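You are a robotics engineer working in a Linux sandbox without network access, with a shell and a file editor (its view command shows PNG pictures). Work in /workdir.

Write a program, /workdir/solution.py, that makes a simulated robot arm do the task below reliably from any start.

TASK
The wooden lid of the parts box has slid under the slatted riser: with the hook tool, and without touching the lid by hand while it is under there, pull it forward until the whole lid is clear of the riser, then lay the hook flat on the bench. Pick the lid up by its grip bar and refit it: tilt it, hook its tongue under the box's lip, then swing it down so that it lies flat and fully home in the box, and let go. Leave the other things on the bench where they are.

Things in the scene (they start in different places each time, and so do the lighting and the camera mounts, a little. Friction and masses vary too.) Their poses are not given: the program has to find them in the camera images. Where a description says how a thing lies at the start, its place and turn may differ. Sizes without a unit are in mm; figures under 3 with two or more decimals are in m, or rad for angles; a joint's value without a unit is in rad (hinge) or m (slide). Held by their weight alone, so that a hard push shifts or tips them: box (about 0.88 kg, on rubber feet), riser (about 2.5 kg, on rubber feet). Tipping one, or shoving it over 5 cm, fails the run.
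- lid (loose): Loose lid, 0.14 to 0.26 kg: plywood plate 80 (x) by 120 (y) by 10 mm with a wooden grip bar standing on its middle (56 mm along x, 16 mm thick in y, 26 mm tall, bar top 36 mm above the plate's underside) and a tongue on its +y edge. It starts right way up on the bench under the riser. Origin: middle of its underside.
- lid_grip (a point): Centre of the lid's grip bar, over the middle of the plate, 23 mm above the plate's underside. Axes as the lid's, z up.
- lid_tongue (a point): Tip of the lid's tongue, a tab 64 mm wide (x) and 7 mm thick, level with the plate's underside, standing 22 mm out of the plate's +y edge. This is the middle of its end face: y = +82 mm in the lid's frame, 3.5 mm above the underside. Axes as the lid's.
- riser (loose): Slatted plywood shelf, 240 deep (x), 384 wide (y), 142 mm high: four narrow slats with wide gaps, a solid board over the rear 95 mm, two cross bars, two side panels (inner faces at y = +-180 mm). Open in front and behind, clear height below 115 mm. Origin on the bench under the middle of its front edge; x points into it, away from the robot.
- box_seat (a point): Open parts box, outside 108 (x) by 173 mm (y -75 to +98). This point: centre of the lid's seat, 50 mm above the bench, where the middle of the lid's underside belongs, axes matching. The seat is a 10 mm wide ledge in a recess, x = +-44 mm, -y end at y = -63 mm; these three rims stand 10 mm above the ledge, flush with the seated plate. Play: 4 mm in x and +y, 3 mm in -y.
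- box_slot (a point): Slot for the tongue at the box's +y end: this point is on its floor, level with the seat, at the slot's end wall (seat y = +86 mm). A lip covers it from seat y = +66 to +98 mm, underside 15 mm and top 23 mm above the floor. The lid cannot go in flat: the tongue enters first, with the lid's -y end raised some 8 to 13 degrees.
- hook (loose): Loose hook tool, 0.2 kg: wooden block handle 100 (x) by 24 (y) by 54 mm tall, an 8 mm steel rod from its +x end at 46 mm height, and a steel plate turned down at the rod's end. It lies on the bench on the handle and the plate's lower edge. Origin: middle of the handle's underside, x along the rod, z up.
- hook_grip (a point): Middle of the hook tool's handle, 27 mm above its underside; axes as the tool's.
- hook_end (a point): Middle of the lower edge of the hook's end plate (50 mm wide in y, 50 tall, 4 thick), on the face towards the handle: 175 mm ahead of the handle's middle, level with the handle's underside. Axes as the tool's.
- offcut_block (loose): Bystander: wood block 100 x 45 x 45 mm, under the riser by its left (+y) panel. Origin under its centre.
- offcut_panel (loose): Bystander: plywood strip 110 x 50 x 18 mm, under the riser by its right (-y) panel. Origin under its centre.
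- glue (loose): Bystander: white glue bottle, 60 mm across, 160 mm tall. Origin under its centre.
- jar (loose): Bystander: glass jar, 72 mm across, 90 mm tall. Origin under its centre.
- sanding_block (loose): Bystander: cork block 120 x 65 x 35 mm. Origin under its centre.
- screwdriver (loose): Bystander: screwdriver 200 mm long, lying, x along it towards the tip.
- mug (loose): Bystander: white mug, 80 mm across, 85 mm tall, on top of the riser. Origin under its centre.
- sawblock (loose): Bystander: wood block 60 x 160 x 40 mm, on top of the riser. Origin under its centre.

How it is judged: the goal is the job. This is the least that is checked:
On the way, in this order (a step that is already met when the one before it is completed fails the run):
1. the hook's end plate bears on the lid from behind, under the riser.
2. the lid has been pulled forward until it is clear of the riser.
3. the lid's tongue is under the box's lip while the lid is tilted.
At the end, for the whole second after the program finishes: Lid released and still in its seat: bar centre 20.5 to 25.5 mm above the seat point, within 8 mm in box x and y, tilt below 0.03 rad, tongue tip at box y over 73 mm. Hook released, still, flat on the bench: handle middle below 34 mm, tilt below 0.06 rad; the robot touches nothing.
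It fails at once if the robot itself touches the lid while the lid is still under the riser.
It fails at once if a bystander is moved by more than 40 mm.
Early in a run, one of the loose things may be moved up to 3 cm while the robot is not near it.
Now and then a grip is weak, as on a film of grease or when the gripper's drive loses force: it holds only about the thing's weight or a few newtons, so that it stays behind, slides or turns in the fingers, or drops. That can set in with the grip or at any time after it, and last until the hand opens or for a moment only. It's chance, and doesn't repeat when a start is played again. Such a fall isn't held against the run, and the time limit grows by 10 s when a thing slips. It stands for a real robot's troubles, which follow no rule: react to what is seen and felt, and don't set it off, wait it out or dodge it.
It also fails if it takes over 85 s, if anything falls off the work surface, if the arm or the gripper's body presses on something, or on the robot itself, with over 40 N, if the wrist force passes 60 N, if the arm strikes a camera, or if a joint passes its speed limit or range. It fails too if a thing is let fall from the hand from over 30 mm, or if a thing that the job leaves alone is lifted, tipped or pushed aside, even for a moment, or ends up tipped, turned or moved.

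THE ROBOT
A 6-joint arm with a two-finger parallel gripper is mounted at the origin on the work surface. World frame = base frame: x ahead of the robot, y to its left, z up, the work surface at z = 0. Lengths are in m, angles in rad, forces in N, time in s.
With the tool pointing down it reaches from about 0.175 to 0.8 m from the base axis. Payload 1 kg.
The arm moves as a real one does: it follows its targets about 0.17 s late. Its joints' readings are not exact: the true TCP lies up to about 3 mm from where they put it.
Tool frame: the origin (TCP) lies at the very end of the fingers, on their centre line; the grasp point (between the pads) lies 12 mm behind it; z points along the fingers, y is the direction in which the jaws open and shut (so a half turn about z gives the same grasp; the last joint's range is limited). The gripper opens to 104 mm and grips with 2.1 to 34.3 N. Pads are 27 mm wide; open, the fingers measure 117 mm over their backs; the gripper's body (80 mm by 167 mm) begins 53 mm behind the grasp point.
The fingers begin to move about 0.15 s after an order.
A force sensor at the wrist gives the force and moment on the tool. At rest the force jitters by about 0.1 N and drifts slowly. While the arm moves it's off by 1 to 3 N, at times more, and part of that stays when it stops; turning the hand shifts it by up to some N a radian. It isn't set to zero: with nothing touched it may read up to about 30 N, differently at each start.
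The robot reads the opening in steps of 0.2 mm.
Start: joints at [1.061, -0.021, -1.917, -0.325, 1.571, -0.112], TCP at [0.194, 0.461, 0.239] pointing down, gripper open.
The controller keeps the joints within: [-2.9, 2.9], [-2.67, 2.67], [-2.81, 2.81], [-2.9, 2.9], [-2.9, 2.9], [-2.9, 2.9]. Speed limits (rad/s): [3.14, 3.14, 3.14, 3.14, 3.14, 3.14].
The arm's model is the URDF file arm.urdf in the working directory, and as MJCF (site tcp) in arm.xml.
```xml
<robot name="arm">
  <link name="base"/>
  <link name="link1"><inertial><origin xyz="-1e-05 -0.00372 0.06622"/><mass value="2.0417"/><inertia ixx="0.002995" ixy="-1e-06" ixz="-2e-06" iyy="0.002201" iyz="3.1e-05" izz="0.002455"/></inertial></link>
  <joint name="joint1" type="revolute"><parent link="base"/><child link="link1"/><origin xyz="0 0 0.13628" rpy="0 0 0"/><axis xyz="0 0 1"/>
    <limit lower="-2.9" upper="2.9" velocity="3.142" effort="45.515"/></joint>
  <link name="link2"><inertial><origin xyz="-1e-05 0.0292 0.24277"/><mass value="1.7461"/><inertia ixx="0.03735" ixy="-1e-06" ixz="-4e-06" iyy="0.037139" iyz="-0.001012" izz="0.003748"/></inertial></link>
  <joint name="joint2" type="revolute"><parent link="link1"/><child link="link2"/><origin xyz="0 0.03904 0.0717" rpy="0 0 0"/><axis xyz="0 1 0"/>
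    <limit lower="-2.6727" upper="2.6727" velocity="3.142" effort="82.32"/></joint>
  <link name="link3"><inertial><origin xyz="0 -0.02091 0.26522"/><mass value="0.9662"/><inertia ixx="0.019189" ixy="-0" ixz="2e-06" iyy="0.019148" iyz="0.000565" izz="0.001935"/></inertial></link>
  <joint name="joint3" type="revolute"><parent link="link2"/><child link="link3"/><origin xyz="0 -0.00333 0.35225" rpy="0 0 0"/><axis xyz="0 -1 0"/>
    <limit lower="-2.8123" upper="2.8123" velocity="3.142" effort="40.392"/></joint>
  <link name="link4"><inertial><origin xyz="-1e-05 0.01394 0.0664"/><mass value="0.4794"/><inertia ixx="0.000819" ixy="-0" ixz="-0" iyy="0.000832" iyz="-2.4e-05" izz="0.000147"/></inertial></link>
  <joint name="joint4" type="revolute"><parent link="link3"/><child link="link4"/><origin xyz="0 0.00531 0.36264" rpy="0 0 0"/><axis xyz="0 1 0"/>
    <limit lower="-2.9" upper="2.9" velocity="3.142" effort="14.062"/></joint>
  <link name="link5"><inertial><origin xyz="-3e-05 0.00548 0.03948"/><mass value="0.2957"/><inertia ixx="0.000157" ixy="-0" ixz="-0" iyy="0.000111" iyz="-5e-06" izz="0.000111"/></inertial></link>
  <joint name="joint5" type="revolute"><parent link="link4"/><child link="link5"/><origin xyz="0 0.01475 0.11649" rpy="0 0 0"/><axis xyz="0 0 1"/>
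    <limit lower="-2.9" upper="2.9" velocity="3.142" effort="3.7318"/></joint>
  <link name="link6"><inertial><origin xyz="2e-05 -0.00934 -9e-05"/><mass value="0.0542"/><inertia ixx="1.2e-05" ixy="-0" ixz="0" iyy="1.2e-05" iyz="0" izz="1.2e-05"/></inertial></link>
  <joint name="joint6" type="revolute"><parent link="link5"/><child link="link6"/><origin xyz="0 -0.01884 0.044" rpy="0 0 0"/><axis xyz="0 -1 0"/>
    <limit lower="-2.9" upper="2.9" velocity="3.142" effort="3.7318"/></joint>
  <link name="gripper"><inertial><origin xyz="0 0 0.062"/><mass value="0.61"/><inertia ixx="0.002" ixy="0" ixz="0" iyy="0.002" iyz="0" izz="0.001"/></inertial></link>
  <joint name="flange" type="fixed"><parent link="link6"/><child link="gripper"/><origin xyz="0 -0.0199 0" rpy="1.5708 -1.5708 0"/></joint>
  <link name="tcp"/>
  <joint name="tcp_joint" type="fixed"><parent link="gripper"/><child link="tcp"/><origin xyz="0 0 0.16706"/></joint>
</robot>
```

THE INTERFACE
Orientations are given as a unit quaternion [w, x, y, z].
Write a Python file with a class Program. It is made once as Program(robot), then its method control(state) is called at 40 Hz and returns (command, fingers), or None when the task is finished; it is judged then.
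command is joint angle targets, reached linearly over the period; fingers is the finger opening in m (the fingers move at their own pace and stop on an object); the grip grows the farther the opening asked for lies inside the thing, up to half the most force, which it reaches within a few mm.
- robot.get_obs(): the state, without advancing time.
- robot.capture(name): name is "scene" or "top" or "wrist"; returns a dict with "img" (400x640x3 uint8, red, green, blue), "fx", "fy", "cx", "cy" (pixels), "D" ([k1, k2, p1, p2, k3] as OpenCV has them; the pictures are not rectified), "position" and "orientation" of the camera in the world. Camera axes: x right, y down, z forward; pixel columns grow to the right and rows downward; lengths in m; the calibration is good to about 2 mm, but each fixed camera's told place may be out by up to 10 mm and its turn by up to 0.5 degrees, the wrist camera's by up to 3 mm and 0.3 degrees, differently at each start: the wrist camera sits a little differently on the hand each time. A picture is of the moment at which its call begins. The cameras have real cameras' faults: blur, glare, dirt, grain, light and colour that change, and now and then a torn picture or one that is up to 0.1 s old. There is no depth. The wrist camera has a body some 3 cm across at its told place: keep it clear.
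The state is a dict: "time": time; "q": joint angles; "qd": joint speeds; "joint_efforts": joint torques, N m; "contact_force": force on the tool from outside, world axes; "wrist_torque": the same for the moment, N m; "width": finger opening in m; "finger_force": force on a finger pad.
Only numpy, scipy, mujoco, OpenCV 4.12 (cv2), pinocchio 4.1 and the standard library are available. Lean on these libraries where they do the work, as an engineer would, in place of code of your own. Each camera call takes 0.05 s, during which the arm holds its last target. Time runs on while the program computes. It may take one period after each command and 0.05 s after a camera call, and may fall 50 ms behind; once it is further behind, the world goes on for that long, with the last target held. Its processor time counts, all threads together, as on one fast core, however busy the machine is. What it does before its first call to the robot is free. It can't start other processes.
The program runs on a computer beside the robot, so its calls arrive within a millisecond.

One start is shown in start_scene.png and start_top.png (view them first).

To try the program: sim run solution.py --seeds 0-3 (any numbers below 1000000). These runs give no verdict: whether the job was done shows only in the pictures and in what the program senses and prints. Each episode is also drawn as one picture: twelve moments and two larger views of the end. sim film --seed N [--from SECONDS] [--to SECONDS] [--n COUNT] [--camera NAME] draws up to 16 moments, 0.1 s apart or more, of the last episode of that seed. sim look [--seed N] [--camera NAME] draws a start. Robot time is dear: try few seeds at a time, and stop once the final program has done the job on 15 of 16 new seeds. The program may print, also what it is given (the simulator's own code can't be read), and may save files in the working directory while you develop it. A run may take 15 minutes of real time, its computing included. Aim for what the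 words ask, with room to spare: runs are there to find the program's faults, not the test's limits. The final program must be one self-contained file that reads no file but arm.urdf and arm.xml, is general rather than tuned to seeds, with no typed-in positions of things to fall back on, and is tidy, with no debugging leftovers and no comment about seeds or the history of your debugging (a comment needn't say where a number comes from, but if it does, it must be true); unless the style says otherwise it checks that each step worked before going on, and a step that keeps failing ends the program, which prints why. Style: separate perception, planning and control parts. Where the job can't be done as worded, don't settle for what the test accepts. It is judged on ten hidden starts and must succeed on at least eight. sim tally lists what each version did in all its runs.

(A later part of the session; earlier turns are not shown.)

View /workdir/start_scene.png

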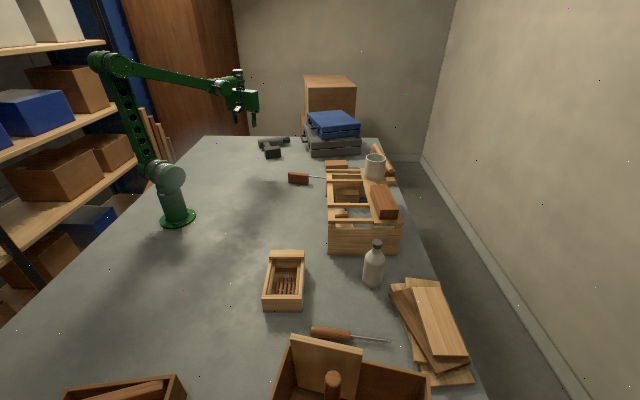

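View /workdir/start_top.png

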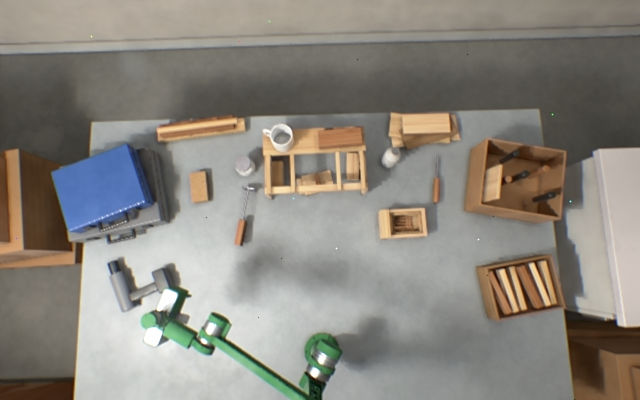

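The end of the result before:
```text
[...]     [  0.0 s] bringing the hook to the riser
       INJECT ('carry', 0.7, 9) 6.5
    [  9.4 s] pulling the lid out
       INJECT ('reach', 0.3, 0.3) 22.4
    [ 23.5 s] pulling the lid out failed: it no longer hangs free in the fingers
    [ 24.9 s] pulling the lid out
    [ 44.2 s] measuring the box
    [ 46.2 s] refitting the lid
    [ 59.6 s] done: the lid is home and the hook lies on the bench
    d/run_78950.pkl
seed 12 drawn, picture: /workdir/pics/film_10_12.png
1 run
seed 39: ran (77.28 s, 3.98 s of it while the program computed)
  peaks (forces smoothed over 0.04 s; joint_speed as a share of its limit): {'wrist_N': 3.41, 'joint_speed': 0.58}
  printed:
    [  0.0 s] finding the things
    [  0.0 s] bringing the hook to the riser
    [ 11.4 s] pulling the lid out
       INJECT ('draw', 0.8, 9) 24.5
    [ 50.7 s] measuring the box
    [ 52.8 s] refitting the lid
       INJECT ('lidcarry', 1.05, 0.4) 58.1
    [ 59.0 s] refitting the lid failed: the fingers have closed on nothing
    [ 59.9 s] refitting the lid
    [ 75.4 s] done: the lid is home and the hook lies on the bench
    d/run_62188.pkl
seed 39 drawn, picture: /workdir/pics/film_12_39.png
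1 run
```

```bash
cd /workdir; python v.py d/run_47360.pkl 35 85; cp m.png m0.png; python v.py d/run_62188.pkl 20 85; cp m.png m1.png; python v.py d/run_78950.pkl 4 45
```

View /workdir/m0.png

View /workdir/m1.png

View /workdir/m.png

```text
12 36.9 LID [535.8  -4.5  -3.2] [-1.2  0.  -0. ] q=0.74  d: [-0.3  3.  -0.1] [0.3 0.  0. ] w15.8
13 37.8 LID [535.8  -6.8  18.9] [-1.3  0.4  0. ] q=0.73  d: [-0.   0.3  0.3] [0.1 0.3 0. ] w15.8
14 42.3 BOX [ 481.3 -264.    -2.8] [-6.9 -0.  -0. ] q=0.76  d: [-0.1 -0.2  0.2] [-0. -0. -0.] w44.1
14 42.3 LID_ON_WOOD [ 494.9 -258.7   52. ] [-7.1 -7.4 -0.2] q=0.72  d: [ 0.   0.8 -0.2] [ 0.9  0.1 -0. ] w44.1
15 44.6 LID [ 485.  -252.1   64.8] [-7.4 -0.1 11.3] q=0.67  d: [0.9 0.9 4.2] [ 0.3 -0.   0. ] w16.0
16 45.6 LID [ 486.2 -249.4   86.8] [-6.9 -0.4 11.2] q=0.67  d: [-0.1 -0.4  0.7] [-0.1 -0.4 -0. ] w16.0
17 46.8 LID [ 479.  -287.    86.8] [-7.3  0.5 -9.9] q=0.60  d: [ 0.3  1.6 -1.3] [-0.1  0.6 -0. ] w16.0
18 53.6 BOX [ 481.3 -264.    -2.6] [-7. -0. -0.] q=0.90  d: [-0.  -0.   0.3] [-0. -0. -0.] w44.1
18 53.6 LID_ON_WOOD [ 482.7 -260.4   47. ] [-7.2 -0.1 -0. ] q=0.84  d: [ 0.4 -0.3 -0.4] [-0.2 -0.1  0. ] w44.1
8 20.5 HOOK [414.7 -29.6  23.1] [-1.1 -1.1 -0. ] q=0.71  d: [ 1.7 -0.5 -5.3] [ 0.  -1.1 -0. ] w24.0
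9 30.9 HOOK [314.8 -71.6  -0. ] [-10.4  -0.   -0. ] q=0.00  d: [-1.5  1.6 -0. ] [ 1. -0. -0.] w56.0
9 30.9 HOOK_END [314.8 -71.6  -0. ] [-10.4  -0.   -0. ] q=0.00  d: [ 0. -0. -0.] [-0.  0.  0.] w56.0
12 32.7 HOOK [486.2 -22.3  -1.5] [13.8 -0.  -0. ] q=0.67  d: [-0.8 -0.1 -1.5] [-0.8 -0.  -0. ] w56.0
12 32.7 HOOK_END [486.4 -22.5  -1.5] [13.9 -0.  -0. ] q=0.70  d: [ 0.1 -0.2 -0. ] [ 0.1 -0.   0. ] w56.0
13 34.0 LID [465.6 -29.5  -0. ] [15.7  0.  -0. ] q=0.04  d: [ 1.2  1.  -0. ] [-0.4  0.  -0. ] w44.1
14 35.7 RISER [593.4   1.4  -0.6] [-1.  0.  0.] q=0.78  d: [-0.  -0.  -0.6] [0. 0. 0.] w100.1
14 35.7 LID [608.2  10.1  -0.3] [-1.  0. -0.] q=0.70  d: [-0.2 -0.4 -0.3] [ 0.  0. -0.] w100.1
15 37.5 HOOK [486.1 -22.8  -1.4] [13.7 -0.  -0. ] q=0.65  d: [-0.3 -0.5 -1.4] [-0.1 -0.  -0. ] w56.0
15 37.5 HOOK_END [486.2 -23.1  -1.4] [13.9 -0.  -0. ] q=0.70  d: [ 0.1 -0.3 -0. ] [ 0.2 -0.   0. ] w56.0
16 40.1 HOOK [484.9 -22.6  -1.1] [13.8 -0.   0.1] q=0.52  d: [-1.3 -0.1 -1.2] [ 0.3  0.  -0. ] w24.0
17 42.1 HOOK [478.3  21.    0.7] [-1.2  1.7 -0. ] q=0.69  d: [-1.5 -0.7 -6.3] [-0.4  1.7 -0. ] w24.0
18 49.2 HOOK [ 383.5 -127.3   -1.5] [-0.4 -0.  -0. ] q=0.77  d: [ 0.8 -0.9 -1.5] [ 0.4 -0.  -0. ] w56.0
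18 49.2 HOOK_END [ 383.7 -127.4   -1.5] [-0.6 -0.  -0. ] q=0.77  d: [ 0.2 -0.1 -0. ] [-0.2 -0.   0. ] w56.0
19 50.7 LID [509.1  11.4  -1. ] [-0.7 -0.   0. ] q=0.96  d: [ 0.7 -0.6 -1. ] [ 0.1 -0.   0. ] w44.1
20 52.8 BOX [476.3 337.7  -0.4] [-0.2 -0.   0. ] q=0.84  d: [ 0.4 -0.3 -0.4] [-0.2 -0.   0. ] w44.1
21 56.1 LID [508.6  10.8  -1. ] [-0.7  0.   0.1] q=0.86  d: [-0.3 -0.9  0.1] [ 0.1 -0.   0. ] w15.8
22 57.0 LID [508.7  11.1  21.1] [-0.6  0.3  0. ] q=0.79  d: [0.  0.  0.3] [-0.1  0.3  0. ] w15.8
23 60.8 LID [496.5 152.4  -1.1] [-0.7 -0.  -0. ] q=0.64  d: [ 0.4 -2.6 -1.1] [-0.4 -0.  -0. ] w44.1
24 62.4 BOX [476.3 337.6  -0.7] [-0.2 -0.   0. ] q=0.90  d: [-0.  -0.  -0.2] [ 0. -0.  0.] w44.1
24 62.4 LID_ON_WOOD [464.4 326.6  59.7] [-0.4  0.2  0. ] q=0.58  d: [ 0.2 -0.1  0.3] [-0.2  0.2  0. ] w44.1
25 65.6 LID [496.  153.2  -0.9] [-0.5 -0.  -0. ] q=0.86  d: [ 0.2 -0.6  0.3] [ 0.3 -0.   0. ] w16.0
26 66.5 LID [496.8 151.   21.2] [-0.6  0.2  0. ] q=0.82  d: [-0.   0.2  0.3] [-0.1  0.2  0. ] w15.8
27 68.5 LID [476.4 313.6  90. ] [-0.4  0.3 -9.9] q=0.81  d: [ 0.4 -0.1  0.3] [-0.1  0.3  0. ] w15.8
28 75.4 BOX [476.4 337.6  -0.3] [-0.2 -0.   0. ] q=0.90  d: [ 0.1 -0.   0.4] [-0.  0.  0.] w44.1
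28 75.4 LID_ON_WOOD [476.8 338.7  49.1] [-0.3 -0.   0.1] q=0.84  d: [ 0.4  0.1 -0.6] [-0.  -0.   0.1] w44.1
4 4.8 HOOK [472.4 438.8  -0.7] [-155.6    0.     0. ] q=0.63  d: [-5.  -0.7 -0.9] [-0.2  0.  -0. ] w24.0
5 11.8 RISER [549.2 -16.1   1.4] [-1.8 -0.   0. ] q=0.67  d: [-0.   0.1  1.4] [-0.1 -0.   0. ] w100.1
5 11.8 LID [602.4 -31.9  -0.2] [-11.5  -0.    0. ] q=0.90  d: [ 0.3 -0.3 -0.2] [-0.3 -0.   0. ] w100.1
6 14.0 HOOK [294.9 234.2   0. ] [-43.2  -0.   -0. ] q=0.13  d: [-1.8  3.4  0. ] [-2.1 -0.  -0. ] w56.0
6 14.0 HOOK_END [294.8 234.2   0. ] [-43.3  -0.   -0. ] q=0.08  d: [-0.1 -0.1 -0. ] [-0.1 -0.   0. ] w56.0
9 16.0 HOOK [322.7 262.   -0. ] [-69.8  -0.   -0. ] q=0.72  d: [ 1.2  0.3 -0. ] [-0.4 -0.  -0. ] w56.0
9 16.0 HOOK_END [322.7 261.9  -0. ] [-69.8  -0.   -0. ] q=0.72  d: [ 0.1 -0.1  0. ] [-0. -0.  0.] w56.0
10 18.4 HOOK [321.2 262.4  -0.2] [-70.4  -0.    0. ] q=0.61  d: [-1.4 -1.4 -0.2] [-0.4  0.  -0. ] w24.0
11 22.1 HOOK [369.   28.5  28.8] [-3.2 -0.3 -0.1] q=0.46  d: [-0.1  0.7  0.7] [-0.9 -0.3  0. ] w24.0
12 26.4 RISER [549.3 -16.2   1.4] [-1.7 -0.   0. ] q=0.69  d: [ 0.2 -0.1  1.4] [ 0.1 -0.   0. ] w100.1
12 26.4 LID [611.7 -35.1   0.2] [-15.7  -0.    0. ] q=0.90  d: [ 0.5 -0.4  0.2] [-0.2 -0.   0. ] w100.1
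13 28.2 HOOK [401.7  30.2  -1.2] [-3.8 -0.  -0. ] q=0.59  d: [ 0.9 -0.2 -1.2] [-0.8 -0.  -0. ] w56.0
13 28.2 HOOK_END [402.6  30.2  -1.2] [-3.8 -0.  -0. ] q=0.14  d: [1. 0. 0.] [-0.  0.  0.] w56.0
14 30.9 HOOK [400.7  28.1  -0.2] [-3.4 -0.  -0.1] q=0.62  d: [-1.  -1.5 -0.3] [ 0.2 -0.   0. ] w24.2
15 32.7 HOOK [400.7  24.3  28.1] [-1.8 -0.3 -0. ] q=0.46  d: [0.  0.2 0.2] [-0.3 -0.2  0. ] w24.0
16 42.7 HOOK [351.5 128.3  -0.5] [-1.9 -0.  -0. ] q=0.53  d: [ 0.  -0.8 -0.5] [-0.4 -0.  -0. ] w56.0
16 42.7 HOOK_END [351.7 128.2  -0.5] [-1.6 -0.  -0. ] q=0.66  d: [ 0.2 -0.1  0. ] [ 0.2 -0.  -0. ] w56.0
17 44.2 LID [468.9 -37.3   0.5] [-1. -0. -0.] q=0.95  d: [0.  0.6 0.5] [-0.4 -0.  -0. ] w44.1
```

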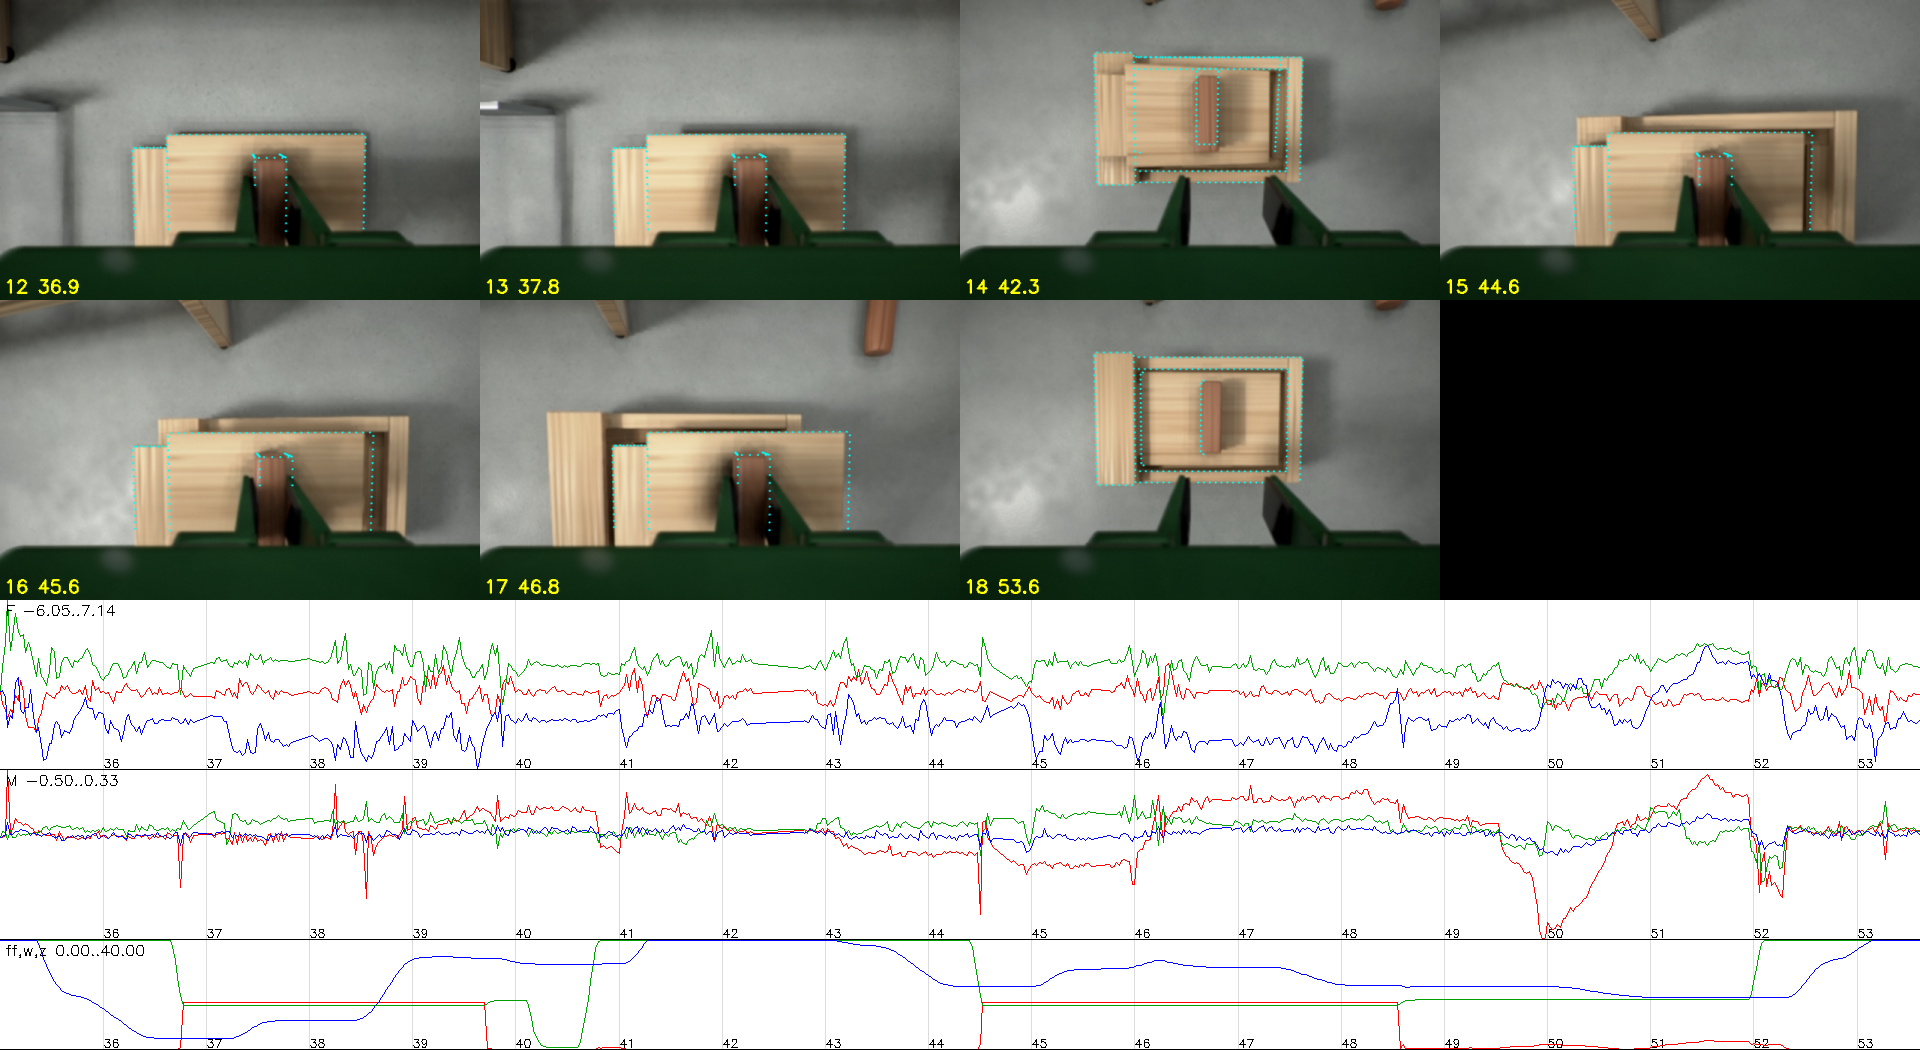

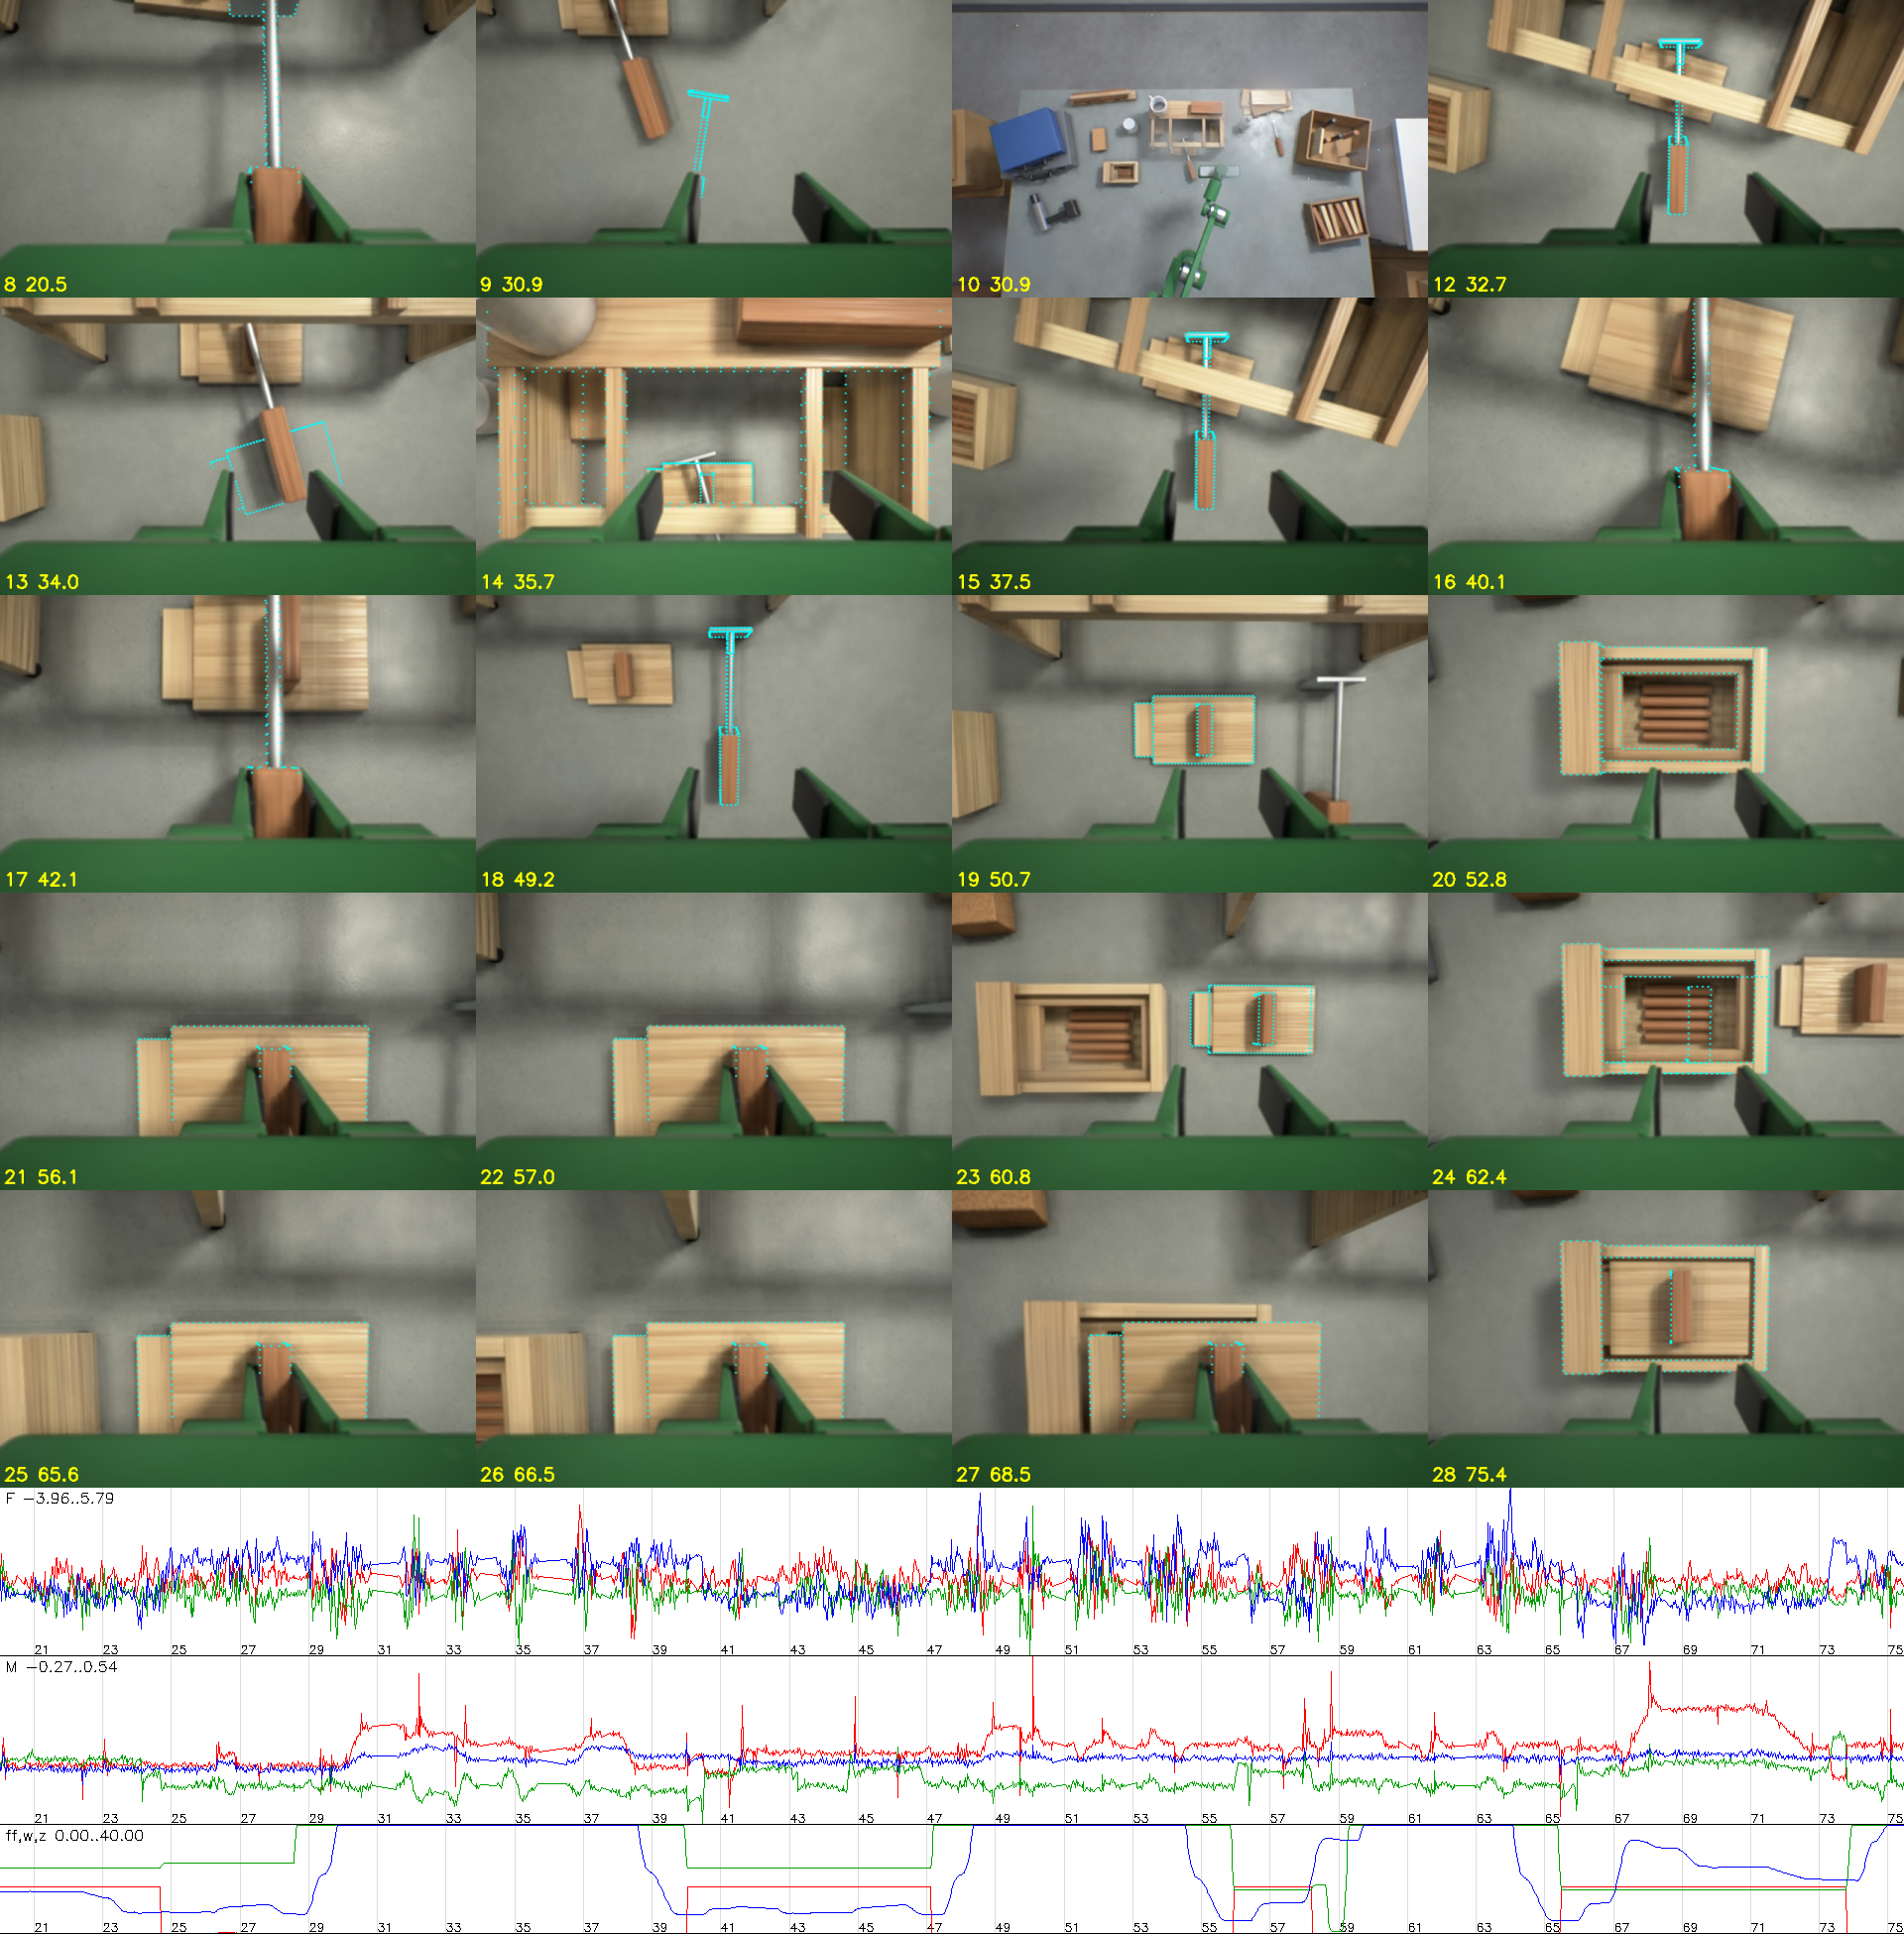

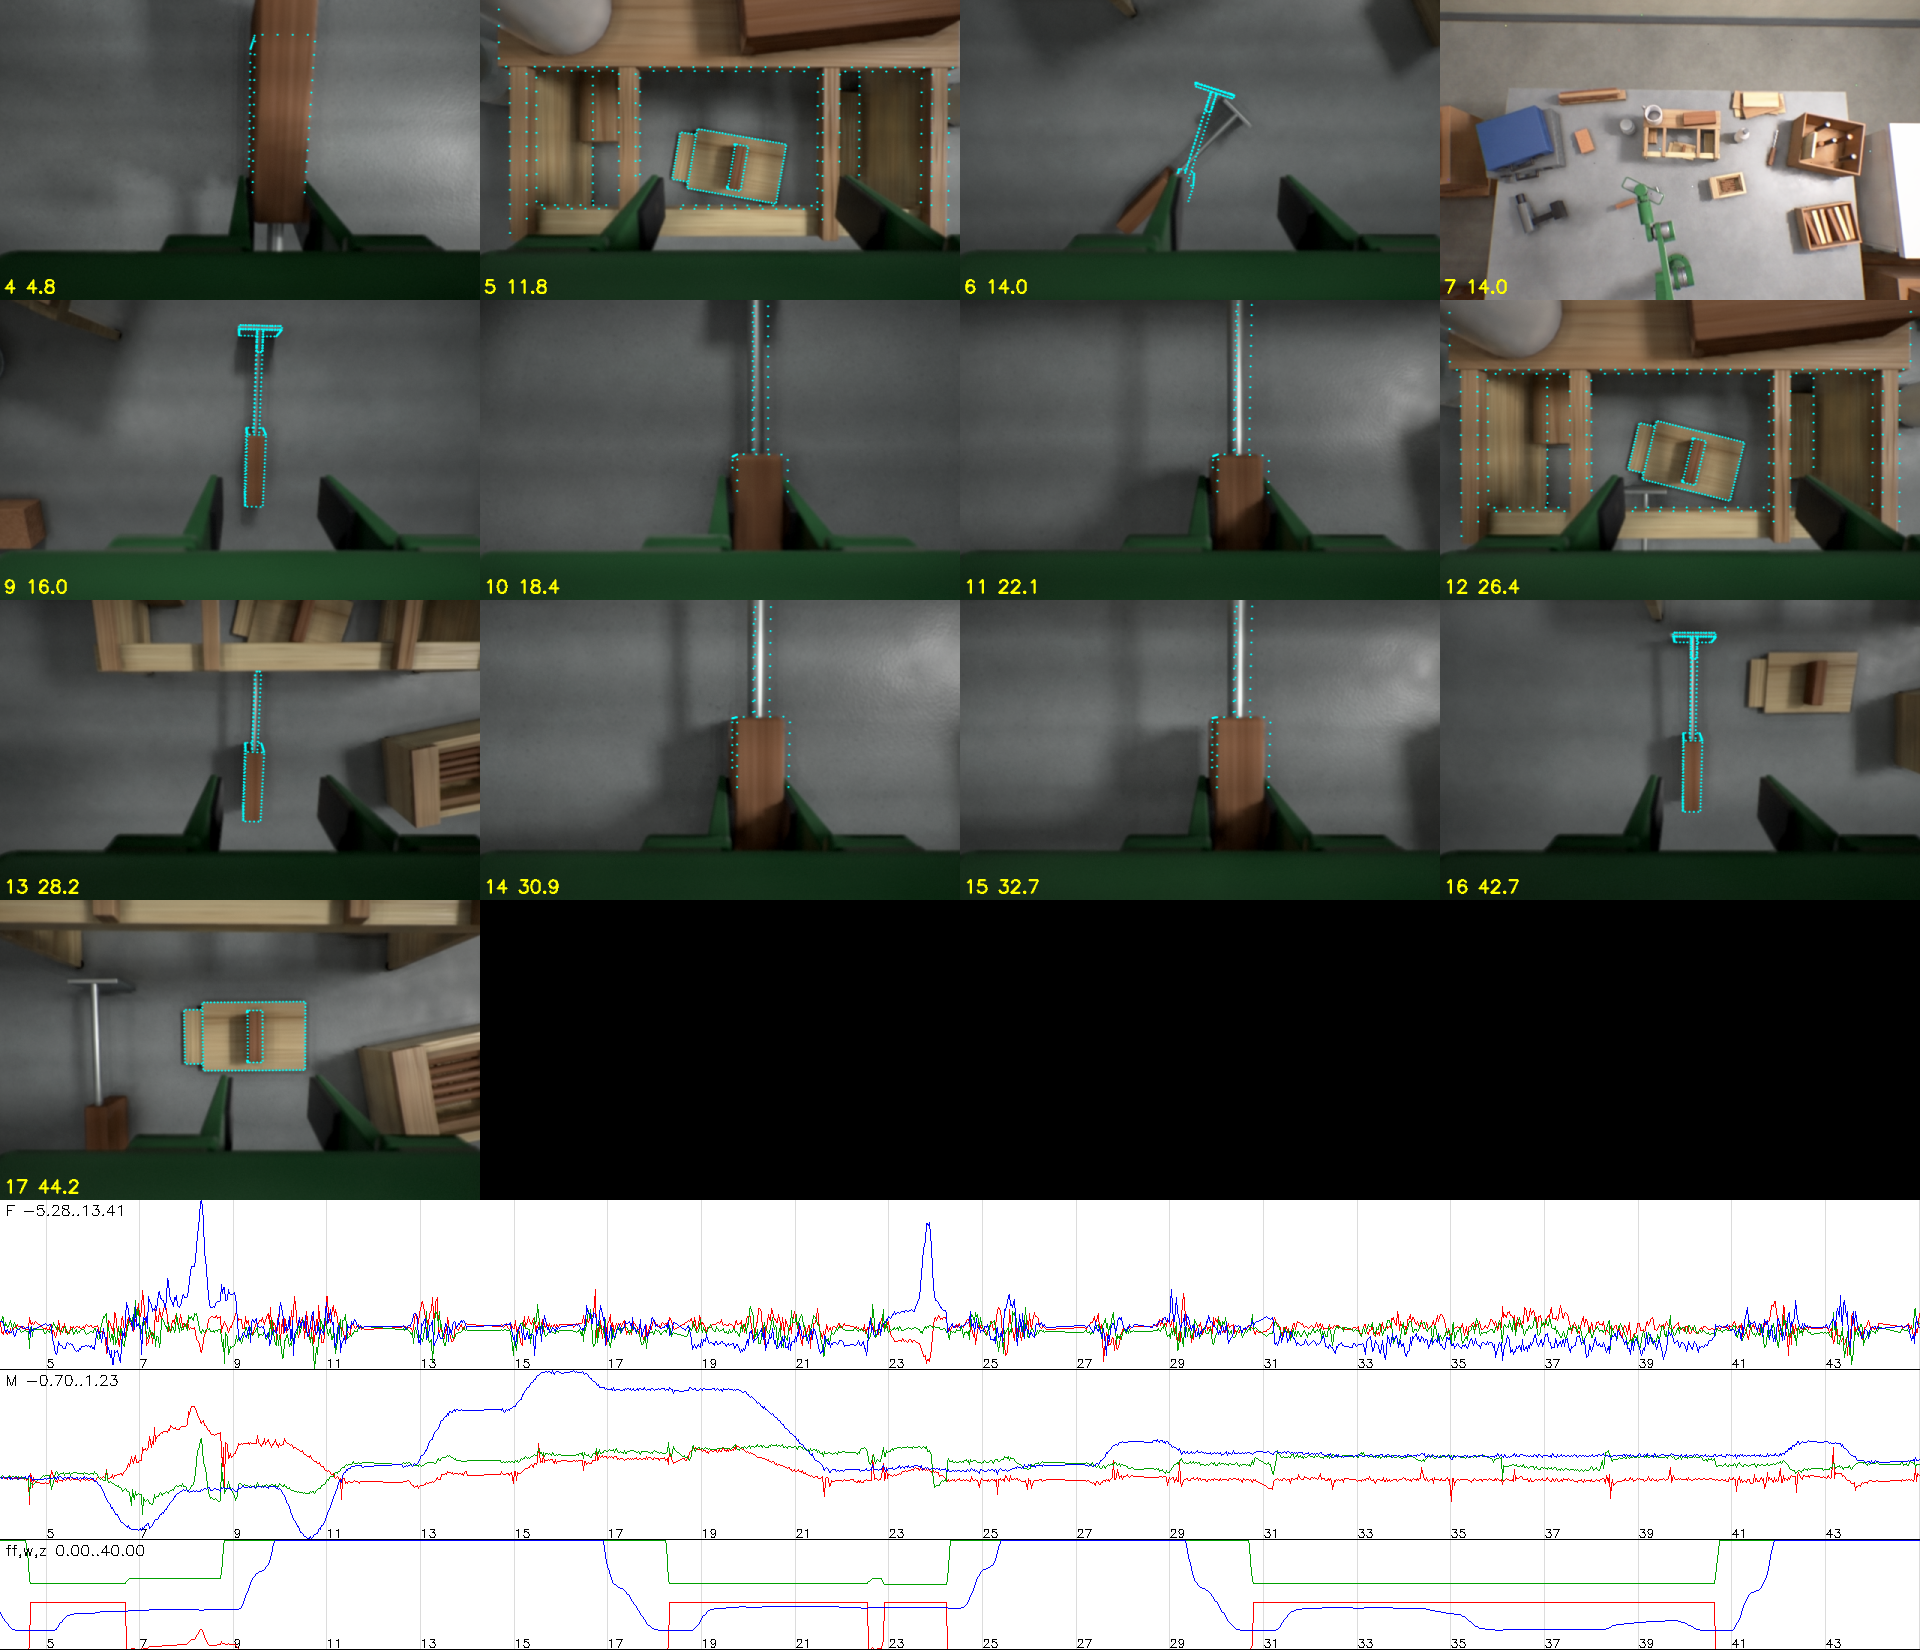

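```bash
cd /workdir; python v.py d/run_78950.pkl 0 6
```

View /workdir/m.png

```bash
cd /workdir; f=$(sim film --seed 12 --from 1.8 --to 5.2 --n 12 --camera wrist); echo $f; cp $(echo $f | grep -o '/workdir[^ ]*png') m0.png
```

View /workdir/m0.png

```text
0 0.0 RISER [547.2  -9.2  -0. ] [-1.6  0.  -0. ] q=0.86  d: [ 1.2 -1.1 -0. ] [ 0.7  0.  -0. ] w103.7
0 0.0 BOX [ 415.6 -260.5    0. ] [ 9.9 -0.  -0. ] q=0.72  d: [2.2 2.5 0. ] [ 0.8 -0.  -0. ] w103.7
3 2.3 HOOK [468.6 435.5  -0.4] [-155.5   -0.     0. ] q=0.76  d: [ 0.2 -0.6 -0.4] [-0.4 -0.   0. ] w56.0
3 2.3 HOOK_END [468.3 435.1  -0.4] [-155.3   -0.     0. ] q=0.56  d: [0.4 0.2 0. ] [ 0.2 -0.  -0. ] w56.0
4 4.8 HOOK [472.4 438.8  -0.7] [-155.6    0.     0. ] q=0.63  d: [-5.  -0.7 -0.9] [-0.2  0.  -0. ] w24.0
```

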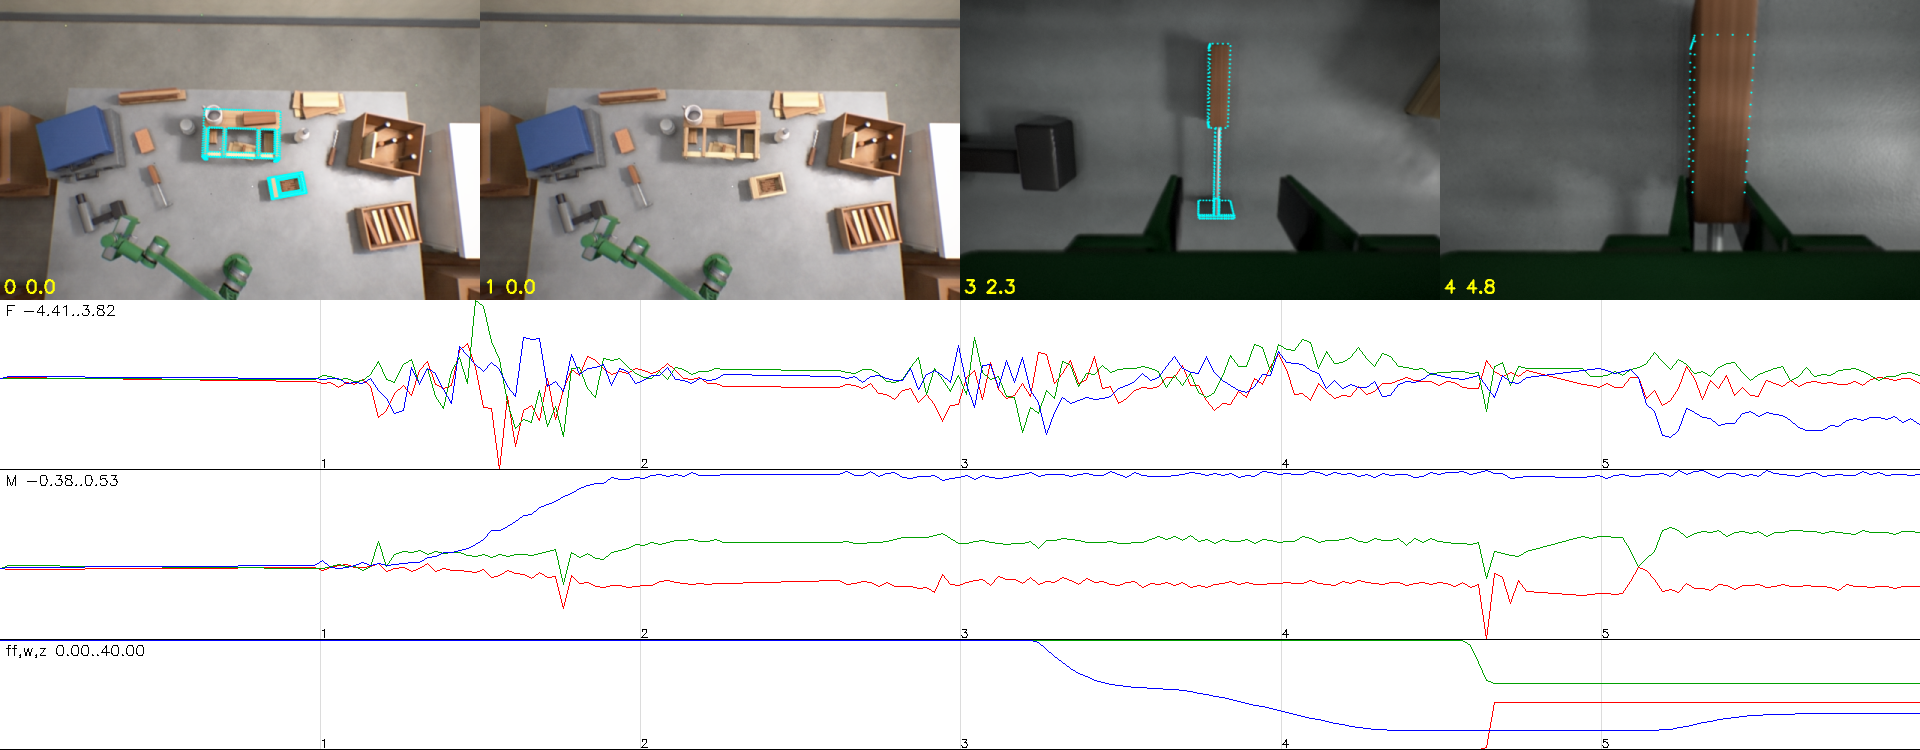

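```text
picture: /workdir/pics/part_0_12.png
```

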